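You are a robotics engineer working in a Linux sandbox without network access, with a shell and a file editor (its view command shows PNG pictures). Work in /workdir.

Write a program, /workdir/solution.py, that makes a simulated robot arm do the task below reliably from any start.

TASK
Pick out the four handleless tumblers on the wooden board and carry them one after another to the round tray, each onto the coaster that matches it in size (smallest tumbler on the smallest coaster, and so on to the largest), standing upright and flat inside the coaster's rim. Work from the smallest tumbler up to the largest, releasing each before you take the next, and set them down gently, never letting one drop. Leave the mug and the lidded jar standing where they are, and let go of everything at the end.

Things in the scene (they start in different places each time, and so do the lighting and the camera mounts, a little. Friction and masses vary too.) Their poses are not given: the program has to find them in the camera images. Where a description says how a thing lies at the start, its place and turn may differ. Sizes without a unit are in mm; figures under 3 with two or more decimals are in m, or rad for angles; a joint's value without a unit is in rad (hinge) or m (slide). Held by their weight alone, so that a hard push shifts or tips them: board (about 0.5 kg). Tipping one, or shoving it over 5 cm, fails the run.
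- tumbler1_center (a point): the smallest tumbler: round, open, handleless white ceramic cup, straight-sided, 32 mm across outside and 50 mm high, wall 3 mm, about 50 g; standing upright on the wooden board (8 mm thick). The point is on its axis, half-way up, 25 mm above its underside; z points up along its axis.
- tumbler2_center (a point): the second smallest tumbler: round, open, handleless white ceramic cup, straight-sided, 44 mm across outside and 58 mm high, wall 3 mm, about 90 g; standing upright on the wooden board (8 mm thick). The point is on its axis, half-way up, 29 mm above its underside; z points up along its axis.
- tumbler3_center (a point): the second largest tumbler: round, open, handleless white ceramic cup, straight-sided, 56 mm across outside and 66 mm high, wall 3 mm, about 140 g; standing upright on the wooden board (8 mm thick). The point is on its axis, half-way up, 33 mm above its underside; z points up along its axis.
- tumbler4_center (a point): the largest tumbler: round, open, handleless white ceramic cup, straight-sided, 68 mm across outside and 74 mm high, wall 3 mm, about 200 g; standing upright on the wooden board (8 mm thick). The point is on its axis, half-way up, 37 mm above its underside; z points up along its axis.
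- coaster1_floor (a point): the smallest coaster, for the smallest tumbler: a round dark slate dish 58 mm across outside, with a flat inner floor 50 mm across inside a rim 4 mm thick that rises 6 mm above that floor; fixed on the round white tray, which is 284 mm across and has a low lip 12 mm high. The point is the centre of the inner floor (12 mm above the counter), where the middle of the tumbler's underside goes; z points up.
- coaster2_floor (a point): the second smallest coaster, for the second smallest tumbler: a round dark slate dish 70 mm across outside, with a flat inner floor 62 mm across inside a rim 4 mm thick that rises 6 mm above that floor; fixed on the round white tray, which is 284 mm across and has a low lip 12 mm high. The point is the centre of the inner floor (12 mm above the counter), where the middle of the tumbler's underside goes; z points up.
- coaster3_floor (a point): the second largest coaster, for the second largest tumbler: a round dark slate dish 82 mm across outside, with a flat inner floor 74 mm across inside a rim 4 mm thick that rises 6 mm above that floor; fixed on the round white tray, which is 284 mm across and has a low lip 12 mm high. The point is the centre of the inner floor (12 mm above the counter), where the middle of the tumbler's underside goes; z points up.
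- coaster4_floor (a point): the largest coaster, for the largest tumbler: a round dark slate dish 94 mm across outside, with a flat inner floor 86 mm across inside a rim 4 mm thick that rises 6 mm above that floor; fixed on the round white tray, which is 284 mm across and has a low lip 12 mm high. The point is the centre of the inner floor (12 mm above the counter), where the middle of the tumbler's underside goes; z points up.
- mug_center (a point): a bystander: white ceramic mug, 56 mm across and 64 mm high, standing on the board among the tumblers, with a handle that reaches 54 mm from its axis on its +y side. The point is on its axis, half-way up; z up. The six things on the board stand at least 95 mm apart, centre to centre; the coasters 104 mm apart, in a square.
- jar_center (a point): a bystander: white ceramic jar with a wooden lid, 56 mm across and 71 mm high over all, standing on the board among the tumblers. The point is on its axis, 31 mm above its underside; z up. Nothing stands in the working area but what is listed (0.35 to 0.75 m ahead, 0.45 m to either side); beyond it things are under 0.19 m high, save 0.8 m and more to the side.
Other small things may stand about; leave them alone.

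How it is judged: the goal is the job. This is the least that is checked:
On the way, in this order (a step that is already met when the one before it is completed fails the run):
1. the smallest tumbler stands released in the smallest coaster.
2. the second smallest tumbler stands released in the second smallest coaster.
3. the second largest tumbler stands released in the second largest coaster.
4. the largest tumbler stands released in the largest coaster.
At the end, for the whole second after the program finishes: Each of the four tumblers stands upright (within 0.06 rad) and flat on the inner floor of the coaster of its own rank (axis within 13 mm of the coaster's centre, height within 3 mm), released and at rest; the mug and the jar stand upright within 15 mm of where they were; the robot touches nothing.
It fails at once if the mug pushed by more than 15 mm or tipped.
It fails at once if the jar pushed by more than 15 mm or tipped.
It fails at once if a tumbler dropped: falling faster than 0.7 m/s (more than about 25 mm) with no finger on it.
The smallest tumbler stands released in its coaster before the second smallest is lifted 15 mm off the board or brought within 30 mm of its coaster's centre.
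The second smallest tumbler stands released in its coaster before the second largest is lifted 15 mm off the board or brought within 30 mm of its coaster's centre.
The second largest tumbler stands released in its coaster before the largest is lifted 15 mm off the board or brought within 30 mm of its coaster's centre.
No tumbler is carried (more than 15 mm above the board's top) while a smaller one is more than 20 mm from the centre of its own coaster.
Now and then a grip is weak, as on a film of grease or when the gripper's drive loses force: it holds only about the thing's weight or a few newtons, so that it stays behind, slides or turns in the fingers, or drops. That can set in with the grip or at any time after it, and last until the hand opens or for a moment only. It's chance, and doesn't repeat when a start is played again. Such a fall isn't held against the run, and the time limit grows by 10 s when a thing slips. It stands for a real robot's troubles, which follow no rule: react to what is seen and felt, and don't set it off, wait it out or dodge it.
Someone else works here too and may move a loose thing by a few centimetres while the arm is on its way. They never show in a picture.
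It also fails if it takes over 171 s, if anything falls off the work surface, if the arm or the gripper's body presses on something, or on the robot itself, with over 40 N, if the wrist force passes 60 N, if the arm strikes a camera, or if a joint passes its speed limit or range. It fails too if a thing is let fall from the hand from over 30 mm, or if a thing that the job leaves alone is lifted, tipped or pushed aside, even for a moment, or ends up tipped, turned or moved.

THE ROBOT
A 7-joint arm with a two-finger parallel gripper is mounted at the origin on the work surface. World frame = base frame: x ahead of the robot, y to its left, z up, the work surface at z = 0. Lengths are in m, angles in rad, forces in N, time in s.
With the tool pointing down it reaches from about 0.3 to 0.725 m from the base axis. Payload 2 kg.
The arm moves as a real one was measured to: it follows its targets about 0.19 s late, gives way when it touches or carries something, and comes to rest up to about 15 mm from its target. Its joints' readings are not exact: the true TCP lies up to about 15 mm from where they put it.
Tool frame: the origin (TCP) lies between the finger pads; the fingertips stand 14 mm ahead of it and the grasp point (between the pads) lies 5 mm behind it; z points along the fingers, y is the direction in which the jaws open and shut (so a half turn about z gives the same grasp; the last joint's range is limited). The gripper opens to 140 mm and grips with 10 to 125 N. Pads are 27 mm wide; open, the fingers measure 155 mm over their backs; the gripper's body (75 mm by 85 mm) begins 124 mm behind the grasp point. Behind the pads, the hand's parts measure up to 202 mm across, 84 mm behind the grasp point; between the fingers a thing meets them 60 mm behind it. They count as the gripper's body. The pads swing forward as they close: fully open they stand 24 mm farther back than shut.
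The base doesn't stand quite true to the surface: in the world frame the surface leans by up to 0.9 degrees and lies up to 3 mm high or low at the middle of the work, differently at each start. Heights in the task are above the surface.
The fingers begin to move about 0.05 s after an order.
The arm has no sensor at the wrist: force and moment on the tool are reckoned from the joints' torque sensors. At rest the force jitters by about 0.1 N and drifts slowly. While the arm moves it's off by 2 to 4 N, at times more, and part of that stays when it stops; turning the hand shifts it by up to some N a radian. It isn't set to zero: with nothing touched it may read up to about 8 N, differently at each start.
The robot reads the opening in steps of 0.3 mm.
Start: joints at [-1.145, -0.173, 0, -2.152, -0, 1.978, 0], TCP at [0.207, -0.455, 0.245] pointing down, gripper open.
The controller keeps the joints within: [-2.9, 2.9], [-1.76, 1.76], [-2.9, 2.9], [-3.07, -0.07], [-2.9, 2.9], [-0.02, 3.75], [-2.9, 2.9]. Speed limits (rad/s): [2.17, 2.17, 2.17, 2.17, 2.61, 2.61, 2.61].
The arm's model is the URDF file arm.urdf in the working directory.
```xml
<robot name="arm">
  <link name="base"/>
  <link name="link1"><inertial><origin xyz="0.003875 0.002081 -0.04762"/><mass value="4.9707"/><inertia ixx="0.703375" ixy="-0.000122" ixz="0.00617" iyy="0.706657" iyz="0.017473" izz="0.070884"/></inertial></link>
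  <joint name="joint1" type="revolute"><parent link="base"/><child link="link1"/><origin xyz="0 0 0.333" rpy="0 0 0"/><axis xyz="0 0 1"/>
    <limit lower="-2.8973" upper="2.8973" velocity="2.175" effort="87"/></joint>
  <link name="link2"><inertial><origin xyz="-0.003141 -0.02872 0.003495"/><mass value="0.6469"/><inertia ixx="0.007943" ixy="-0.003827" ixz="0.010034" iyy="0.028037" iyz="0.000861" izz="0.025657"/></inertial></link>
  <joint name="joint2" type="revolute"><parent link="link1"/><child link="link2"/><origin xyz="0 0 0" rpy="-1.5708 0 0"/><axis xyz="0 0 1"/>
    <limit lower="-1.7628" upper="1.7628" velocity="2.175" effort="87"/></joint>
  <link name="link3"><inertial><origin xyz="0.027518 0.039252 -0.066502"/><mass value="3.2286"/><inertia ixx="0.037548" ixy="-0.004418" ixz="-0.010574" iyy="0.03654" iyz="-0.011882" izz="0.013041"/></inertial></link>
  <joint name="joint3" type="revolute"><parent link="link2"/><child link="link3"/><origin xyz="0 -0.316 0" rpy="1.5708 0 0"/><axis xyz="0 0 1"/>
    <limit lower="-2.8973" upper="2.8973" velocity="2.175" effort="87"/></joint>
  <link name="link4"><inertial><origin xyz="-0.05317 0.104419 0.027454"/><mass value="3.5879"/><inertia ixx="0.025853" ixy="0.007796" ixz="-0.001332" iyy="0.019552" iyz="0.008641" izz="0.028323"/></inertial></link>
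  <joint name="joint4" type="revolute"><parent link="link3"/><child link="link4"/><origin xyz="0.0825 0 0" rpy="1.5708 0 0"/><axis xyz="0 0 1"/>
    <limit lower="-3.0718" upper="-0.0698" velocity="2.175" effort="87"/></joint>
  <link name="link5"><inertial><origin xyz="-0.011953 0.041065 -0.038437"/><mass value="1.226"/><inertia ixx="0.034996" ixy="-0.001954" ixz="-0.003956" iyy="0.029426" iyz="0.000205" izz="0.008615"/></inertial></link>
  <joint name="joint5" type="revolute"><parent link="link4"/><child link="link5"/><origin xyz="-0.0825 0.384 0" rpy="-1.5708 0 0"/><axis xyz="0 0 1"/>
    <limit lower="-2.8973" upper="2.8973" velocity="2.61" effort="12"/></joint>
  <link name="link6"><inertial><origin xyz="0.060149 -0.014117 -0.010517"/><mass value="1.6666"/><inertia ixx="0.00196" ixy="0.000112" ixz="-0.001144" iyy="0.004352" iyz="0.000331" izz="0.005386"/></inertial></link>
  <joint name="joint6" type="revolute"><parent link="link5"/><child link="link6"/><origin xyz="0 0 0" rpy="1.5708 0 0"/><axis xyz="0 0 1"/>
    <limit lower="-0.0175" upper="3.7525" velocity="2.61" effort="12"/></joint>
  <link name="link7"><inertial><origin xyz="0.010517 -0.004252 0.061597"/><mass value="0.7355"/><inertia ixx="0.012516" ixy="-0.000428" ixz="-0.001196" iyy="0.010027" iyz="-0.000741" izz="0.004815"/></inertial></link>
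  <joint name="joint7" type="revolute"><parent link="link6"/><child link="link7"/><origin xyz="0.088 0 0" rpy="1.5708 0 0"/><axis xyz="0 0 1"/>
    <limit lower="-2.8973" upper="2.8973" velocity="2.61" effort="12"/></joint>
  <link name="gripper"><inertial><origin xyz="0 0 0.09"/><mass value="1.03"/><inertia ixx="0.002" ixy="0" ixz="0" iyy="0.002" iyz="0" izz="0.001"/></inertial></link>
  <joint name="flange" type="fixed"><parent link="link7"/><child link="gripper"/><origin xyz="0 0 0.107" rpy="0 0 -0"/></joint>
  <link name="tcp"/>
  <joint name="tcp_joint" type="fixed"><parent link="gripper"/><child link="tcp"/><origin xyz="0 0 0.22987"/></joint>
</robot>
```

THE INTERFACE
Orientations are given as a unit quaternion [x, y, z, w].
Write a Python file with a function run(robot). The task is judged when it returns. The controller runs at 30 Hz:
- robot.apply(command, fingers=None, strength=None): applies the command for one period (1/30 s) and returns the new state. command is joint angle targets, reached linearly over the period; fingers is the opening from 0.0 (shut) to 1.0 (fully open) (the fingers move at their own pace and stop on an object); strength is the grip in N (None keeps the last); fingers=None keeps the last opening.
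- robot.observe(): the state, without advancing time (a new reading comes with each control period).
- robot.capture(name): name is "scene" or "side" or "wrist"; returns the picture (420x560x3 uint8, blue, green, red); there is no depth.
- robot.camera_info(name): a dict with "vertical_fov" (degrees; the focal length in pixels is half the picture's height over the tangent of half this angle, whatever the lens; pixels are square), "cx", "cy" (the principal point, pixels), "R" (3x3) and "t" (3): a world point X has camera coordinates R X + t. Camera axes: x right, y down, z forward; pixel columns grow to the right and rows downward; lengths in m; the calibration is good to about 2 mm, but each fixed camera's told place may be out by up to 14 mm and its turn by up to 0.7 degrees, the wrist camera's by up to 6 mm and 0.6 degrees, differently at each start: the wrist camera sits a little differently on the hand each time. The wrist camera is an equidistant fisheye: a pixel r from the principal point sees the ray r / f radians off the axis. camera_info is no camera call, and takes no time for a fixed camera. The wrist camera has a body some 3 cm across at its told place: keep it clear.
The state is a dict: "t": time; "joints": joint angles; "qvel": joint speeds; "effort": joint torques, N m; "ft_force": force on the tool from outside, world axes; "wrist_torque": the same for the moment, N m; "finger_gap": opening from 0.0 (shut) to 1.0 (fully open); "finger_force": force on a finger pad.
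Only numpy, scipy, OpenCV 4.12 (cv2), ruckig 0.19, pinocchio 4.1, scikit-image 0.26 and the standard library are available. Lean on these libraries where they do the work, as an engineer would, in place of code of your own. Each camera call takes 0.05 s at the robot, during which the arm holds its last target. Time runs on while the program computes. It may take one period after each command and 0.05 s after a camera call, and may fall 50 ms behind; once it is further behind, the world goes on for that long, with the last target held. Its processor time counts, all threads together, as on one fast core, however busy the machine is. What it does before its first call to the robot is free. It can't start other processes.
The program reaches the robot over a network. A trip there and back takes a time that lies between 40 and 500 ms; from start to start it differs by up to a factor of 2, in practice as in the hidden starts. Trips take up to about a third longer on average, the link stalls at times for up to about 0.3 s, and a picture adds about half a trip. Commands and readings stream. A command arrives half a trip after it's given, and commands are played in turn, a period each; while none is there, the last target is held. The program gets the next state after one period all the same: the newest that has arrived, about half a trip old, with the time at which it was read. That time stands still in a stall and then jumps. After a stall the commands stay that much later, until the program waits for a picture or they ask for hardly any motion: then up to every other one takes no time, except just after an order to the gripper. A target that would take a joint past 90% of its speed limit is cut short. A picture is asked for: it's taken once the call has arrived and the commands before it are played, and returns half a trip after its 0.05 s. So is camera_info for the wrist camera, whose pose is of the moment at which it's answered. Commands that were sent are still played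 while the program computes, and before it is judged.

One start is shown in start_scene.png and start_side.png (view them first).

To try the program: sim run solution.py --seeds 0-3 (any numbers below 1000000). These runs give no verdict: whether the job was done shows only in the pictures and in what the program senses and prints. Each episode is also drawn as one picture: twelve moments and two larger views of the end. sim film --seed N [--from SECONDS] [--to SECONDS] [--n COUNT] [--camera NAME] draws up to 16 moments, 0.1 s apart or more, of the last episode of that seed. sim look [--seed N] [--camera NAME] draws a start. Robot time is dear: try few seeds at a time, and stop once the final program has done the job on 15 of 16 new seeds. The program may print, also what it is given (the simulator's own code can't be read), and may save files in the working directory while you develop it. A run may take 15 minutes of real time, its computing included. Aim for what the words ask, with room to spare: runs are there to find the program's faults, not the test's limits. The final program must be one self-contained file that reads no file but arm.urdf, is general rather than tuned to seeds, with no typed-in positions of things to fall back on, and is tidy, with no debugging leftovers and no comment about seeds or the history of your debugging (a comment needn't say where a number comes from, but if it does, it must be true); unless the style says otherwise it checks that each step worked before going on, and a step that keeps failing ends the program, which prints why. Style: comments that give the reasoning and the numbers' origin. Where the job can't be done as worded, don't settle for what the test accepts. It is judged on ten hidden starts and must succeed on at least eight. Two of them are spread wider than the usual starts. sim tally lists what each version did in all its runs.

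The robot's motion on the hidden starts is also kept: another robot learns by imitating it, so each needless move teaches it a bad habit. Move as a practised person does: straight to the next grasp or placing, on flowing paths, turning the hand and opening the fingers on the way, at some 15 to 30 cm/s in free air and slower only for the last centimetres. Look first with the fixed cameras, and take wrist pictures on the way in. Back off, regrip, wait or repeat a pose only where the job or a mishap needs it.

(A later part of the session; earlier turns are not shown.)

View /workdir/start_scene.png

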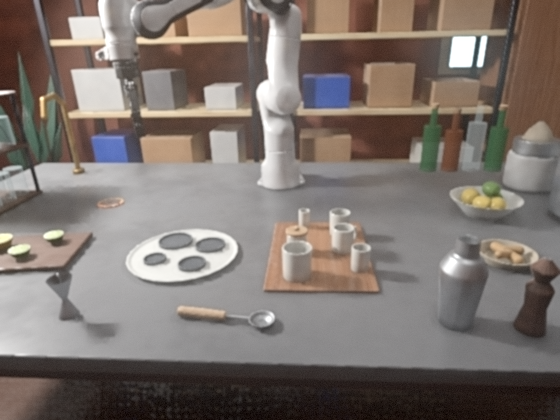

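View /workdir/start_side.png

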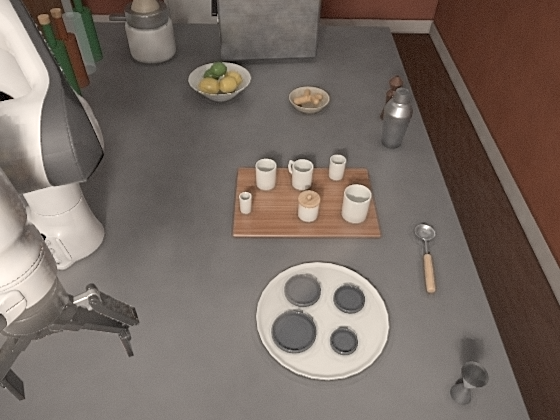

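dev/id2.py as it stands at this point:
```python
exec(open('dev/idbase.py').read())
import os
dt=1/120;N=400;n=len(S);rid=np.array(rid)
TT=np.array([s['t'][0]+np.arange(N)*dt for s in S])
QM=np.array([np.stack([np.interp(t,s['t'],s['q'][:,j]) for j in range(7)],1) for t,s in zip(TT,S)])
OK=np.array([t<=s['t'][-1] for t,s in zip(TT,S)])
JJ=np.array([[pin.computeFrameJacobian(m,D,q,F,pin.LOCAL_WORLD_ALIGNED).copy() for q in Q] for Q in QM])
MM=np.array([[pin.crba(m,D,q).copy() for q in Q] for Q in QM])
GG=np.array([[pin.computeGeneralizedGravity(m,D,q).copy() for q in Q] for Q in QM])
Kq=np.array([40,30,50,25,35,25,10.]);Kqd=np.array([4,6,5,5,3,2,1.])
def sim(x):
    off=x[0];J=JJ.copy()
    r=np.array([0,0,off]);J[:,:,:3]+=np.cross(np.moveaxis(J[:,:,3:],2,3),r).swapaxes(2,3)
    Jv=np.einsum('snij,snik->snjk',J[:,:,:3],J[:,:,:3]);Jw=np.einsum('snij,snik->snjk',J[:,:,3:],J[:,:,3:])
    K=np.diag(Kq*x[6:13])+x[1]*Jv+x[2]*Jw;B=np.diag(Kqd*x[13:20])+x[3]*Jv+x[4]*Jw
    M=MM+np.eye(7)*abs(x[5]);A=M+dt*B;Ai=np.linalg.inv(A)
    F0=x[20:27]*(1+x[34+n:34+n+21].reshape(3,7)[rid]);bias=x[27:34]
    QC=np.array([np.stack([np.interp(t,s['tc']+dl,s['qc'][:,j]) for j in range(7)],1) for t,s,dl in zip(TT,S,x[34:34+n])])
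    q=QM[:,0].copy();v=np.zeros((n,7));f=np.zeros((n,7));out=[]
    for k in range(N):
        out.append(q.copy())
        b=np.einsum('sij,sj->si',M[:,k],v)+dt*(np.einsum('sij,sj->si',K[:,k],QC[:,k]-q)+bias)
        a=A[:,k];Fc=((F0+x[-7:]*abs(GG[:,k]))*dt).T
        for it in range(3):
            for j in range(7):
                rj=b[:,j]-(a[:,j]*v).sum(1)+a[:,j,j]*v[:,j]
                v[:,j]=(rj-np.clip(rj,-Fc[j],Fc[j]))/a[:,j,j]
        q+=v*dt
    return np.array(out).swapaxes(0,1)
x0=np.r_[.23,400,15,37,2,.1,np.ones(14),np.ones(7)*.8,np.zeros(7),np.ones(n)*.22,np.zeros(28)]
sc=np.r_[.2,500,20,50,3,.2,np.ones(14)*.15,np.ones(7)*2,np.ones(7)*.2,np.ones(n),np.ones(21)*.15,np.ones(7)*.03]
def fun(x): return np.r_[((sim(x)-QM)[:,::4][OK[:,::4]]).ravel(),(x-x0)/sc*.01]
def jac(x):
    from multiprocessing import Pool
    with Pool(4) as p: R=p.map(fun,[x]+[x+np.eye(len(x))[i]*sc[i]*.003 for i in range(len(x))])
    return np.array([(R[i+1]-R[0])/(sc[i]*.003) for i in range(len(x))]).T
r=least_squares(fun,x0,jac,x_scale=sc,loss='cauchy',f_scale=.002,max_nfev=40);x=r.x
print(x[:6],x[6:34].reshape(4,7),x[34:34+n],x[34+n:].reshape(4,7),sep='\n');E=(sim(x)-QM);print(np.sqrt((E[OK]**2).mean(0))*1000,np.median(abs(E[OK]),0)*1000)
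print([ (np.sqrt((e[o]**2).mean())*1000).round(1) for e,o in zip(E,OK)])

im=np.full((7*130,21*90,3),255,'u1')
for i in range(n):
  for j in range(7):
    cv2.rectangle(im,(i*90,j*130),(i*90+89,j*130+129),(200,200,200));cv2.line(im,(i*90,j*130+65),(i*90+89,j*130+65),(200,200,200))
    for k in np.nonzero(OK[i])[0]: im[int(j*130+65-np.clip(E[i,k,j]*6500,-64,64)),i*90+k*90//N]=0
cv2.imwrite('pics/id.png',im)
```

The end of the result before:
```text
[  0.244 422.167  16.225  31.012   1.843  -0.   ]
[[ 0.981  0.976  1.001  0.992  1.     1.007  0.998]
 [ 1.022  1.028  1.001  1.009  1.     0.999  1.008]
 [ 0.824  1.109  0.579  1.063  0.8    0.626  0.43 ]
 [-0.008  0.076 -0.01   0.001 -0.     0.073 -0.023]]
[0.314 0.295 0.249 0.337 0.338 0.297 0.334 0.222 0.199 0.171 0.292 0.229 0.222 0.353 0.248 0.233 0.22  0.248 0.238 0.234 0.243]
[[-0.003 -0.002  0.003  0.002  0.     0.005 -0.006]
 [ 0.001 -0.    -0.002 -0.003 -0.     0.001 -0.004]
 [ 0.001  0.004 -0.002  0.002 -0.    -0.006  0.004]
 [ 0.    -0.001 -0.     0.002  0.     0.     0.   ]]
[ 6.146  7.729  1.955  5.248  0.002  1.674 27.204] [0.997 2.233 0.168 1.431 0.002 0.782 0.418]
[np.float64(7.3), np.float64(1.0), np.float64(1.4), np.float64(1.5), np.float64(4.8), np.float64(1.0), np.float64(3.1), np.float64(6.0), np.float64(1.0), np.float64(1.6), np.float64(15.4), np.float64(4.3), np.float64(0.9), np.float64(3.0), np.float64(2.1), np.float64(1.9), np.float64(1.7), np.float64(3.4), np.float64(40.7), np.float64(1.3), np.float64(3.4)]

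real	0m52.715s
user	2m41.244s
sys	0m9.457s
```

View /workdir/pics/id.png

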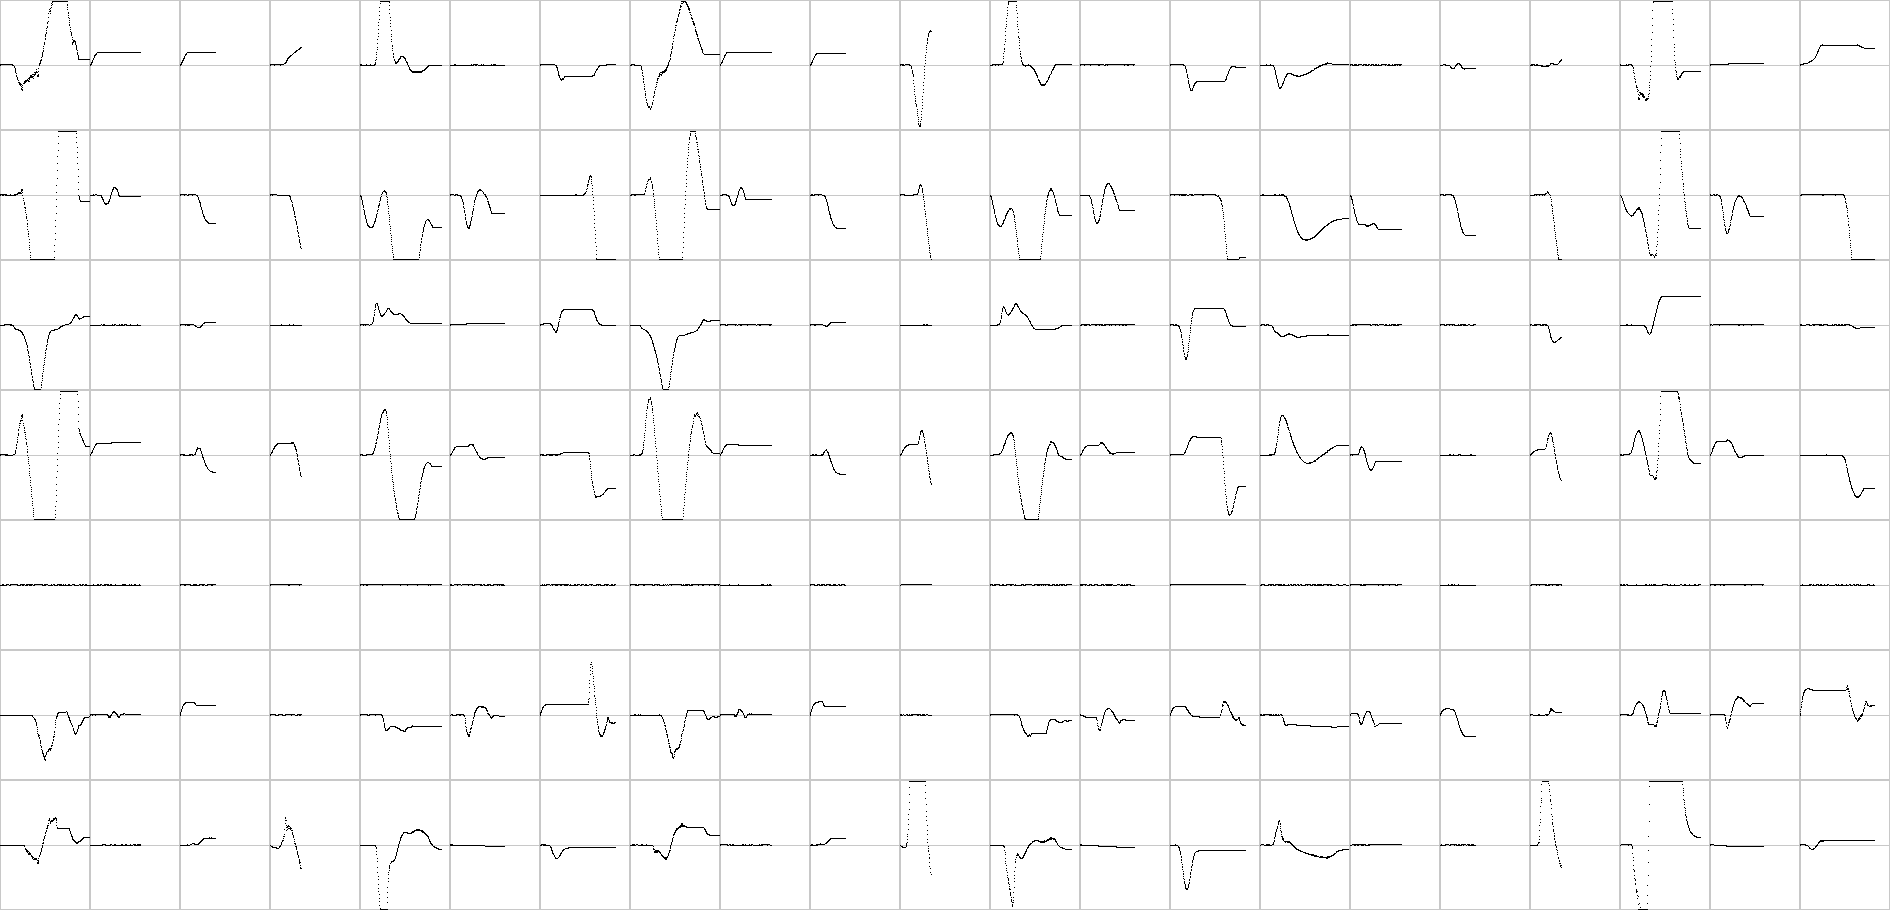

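```bash
cd /workdir; python - <<'E'
s=open('dev/id2.py').read()
s=s.replace("np.eye(7)*abs(x[5])","np.eye(7)*(.1*np.exp(x[5]*5))")
s=s.replace("+bias)","+bias-CC[:,k])")
s=s.replace("GG=np.array","VM=np.array([np.stack([np.interp(t,s['t'],s['v'][:,j]) for j in range(7)],1) for t,s in zip(TT,S)])\nCC=np.array([[pin.nonLinearEffects(m,D,q,v).copy()-pin.computeGeneralizedGravity(m,D,q) for q,v in zip(Q,V)] for Q,V in zip(QM,VM)])\nGG=np.array",1)
s=s.replace("np.ones(7)*.2,np","np.ones(7)*.6,np").replace("np.ones(14)*.15","np.ones(14)*.3").replace("37,2,.1,","37,2,0,").replace("np.ones(n)*.22","np.ones(n)*.25")
s=s.replace("r=least_squares(fun,x0,jac,x_scale=sc,loss='cauchy',f_scale=.002,max_nfev=40);x=r.x","""x=x0.copy();lam=1e-4
for it in range(25):
    c=max(.002,.02*.8**it);r=fun(x);w=1/(1+(r/c)**2);w[-len(x):]=1;Jx=jac(x)*sc
    cost=lambda r:np.log1p((r[:-len(x)]/c)**2).sum()*c*c+(r[-len(x):]**2).sum()
    for k in range(8):
        d=-np.linalg.solve(Jx.T@(Jx*w[:,None])+lam*np.eye(len(x)),Jx.T@(w*r))*sc
        if cost(fun(x+d))<cost(r): x=x+d;lam/=4;break
        lam*=6""")
open('dev/id2.py','w').write(s)
E
time OMP_NUM_THREADS=1 python dev/id2.py
```

View /workdir/pics/id.png

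```text
[  0.235 406.497  14.969  39.092   2.047  -0.153]
[[ 0.695  0.895  1.049  0.947  1.     0.894  0.824]
 [ 0.988  1.264  1.049  1.122  1.     1.074  1.1  ]
 [ 0.696  0.768  0.631  1.392  0.8    0.546  0.374]
 [-0.12   0.683 -0.164 -0.321  0.    -0.012 -0.008]]
[0.289 0.289 0.259 0.312 0.312 0.282 0.309 0.196 0.196 0.182 0.266 0.204 0.206 0.327 0.221 0.223 0.207 0.22  0.237 0.22  0.219]
[[ 0.001  0.005 -0.003  0.024  0.     0.001 -0.033]
 [-0.014 -0.008  0.002  0.012  0.     0.001 -0.037]
 [ 0.01   0.004 -0.001 -0.033  0.     0.007  0.055]
 [ 0.     0.007  0.    -0.02   0.     0.003  0.   ]]
[ 4.523  2.576  0.971  2.331  0.002  0.971 20.383] [0.557 0.349 0.042 0.263 0.002 0.232 0.228]
[np.float64(2.6), np.float64(0.3), np.float64(0.4), np.float64(0.8), np.float64(2.4), np.float64(0.5), np.float64(1.0), np.float64(1.2), np.float64(0.3), np.float64(0.4), np.float64(14.5), np.float64(1.6), np.float64(0.4), np.float64(1.2), np.float64(1.0), np.float64(0.4), np.float64(0.8), np.float64(2.1), np.float64(29.8), np.float64(1.0), np.float64(1.2)]

real	1m8.597s
user	3m27.182s
sys	0m11.970s
```

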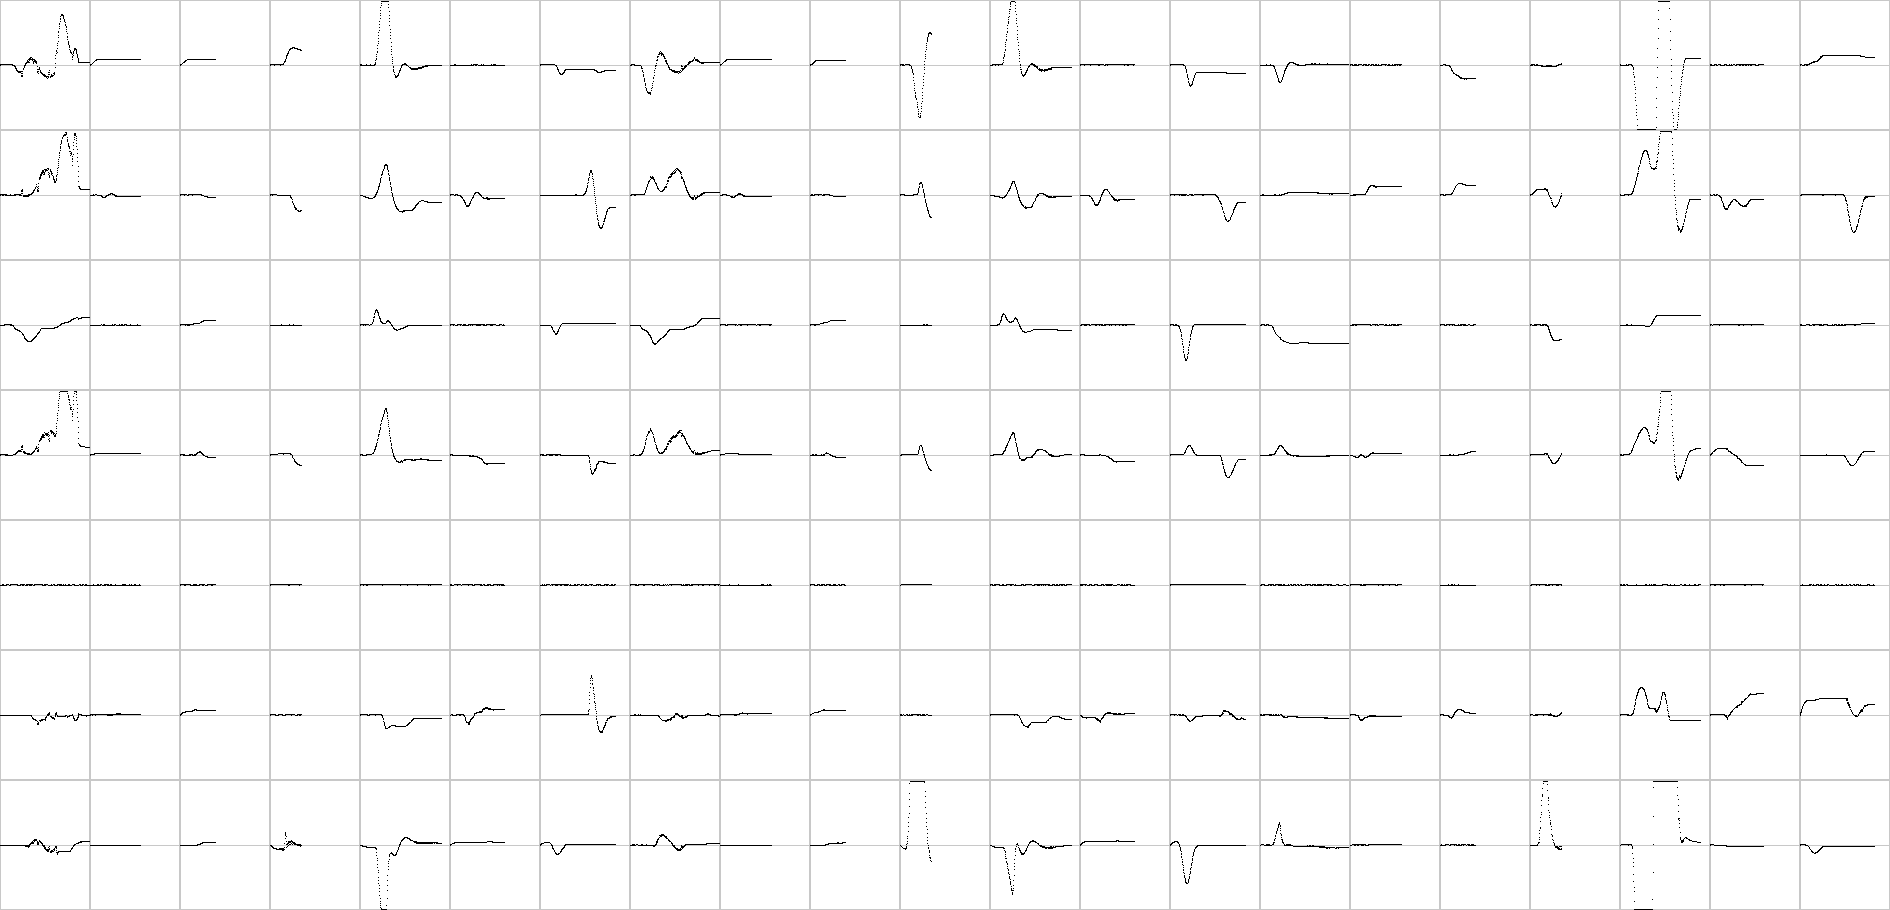

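```bash
cd /workdir; cat > dev/z.py <<'E'
import pickle,glob,numpy as np,cv2
fs=sorted(glob.glob('data/g*.pkl'),key=lambda f:int(f[6:].split('_')[0]))
I=[];W=[]
for f in fs[:12]:
    d=pickle.load(open(f,'rb'));im=d['side'];r=im.astype('f4')
    w=cv2.blur((((r[...,2]-r[...,0])>45)&(r[...,2]>130)).astype('f4'),(120,80));w[:,430:]=0;w[:100]=0
    y,x=np.unravel_index(w.argmax(),w.shape);y=min(y-10,420-70)
    I.append(cv2.resize(im[y-70:y+70,x-100:x+100],None,fx=3,fy=3,interpolation=cv2.INTER_CUBIC))
    W.append(cv2.resize(np.hstack([d['wrist'][200:310,140:240],d['wrist'][200:310,400:500]]),None,fx=3,fy=3,interpolation=cv2.INTER_CUBIC))
cv2.imwrite('pics/z.png',np.vstack([np.hstack(I[k:k+3]) for k in range(0,12,3)]))
cv2.imwrite('pics/z2.png',np.vstack([np.hstack(W[k:k+3]) for k in range(0,12,3)]))
E
python dev/z.py
```

View /workdir/pics/z.png

View /workdir/pics/z2.png

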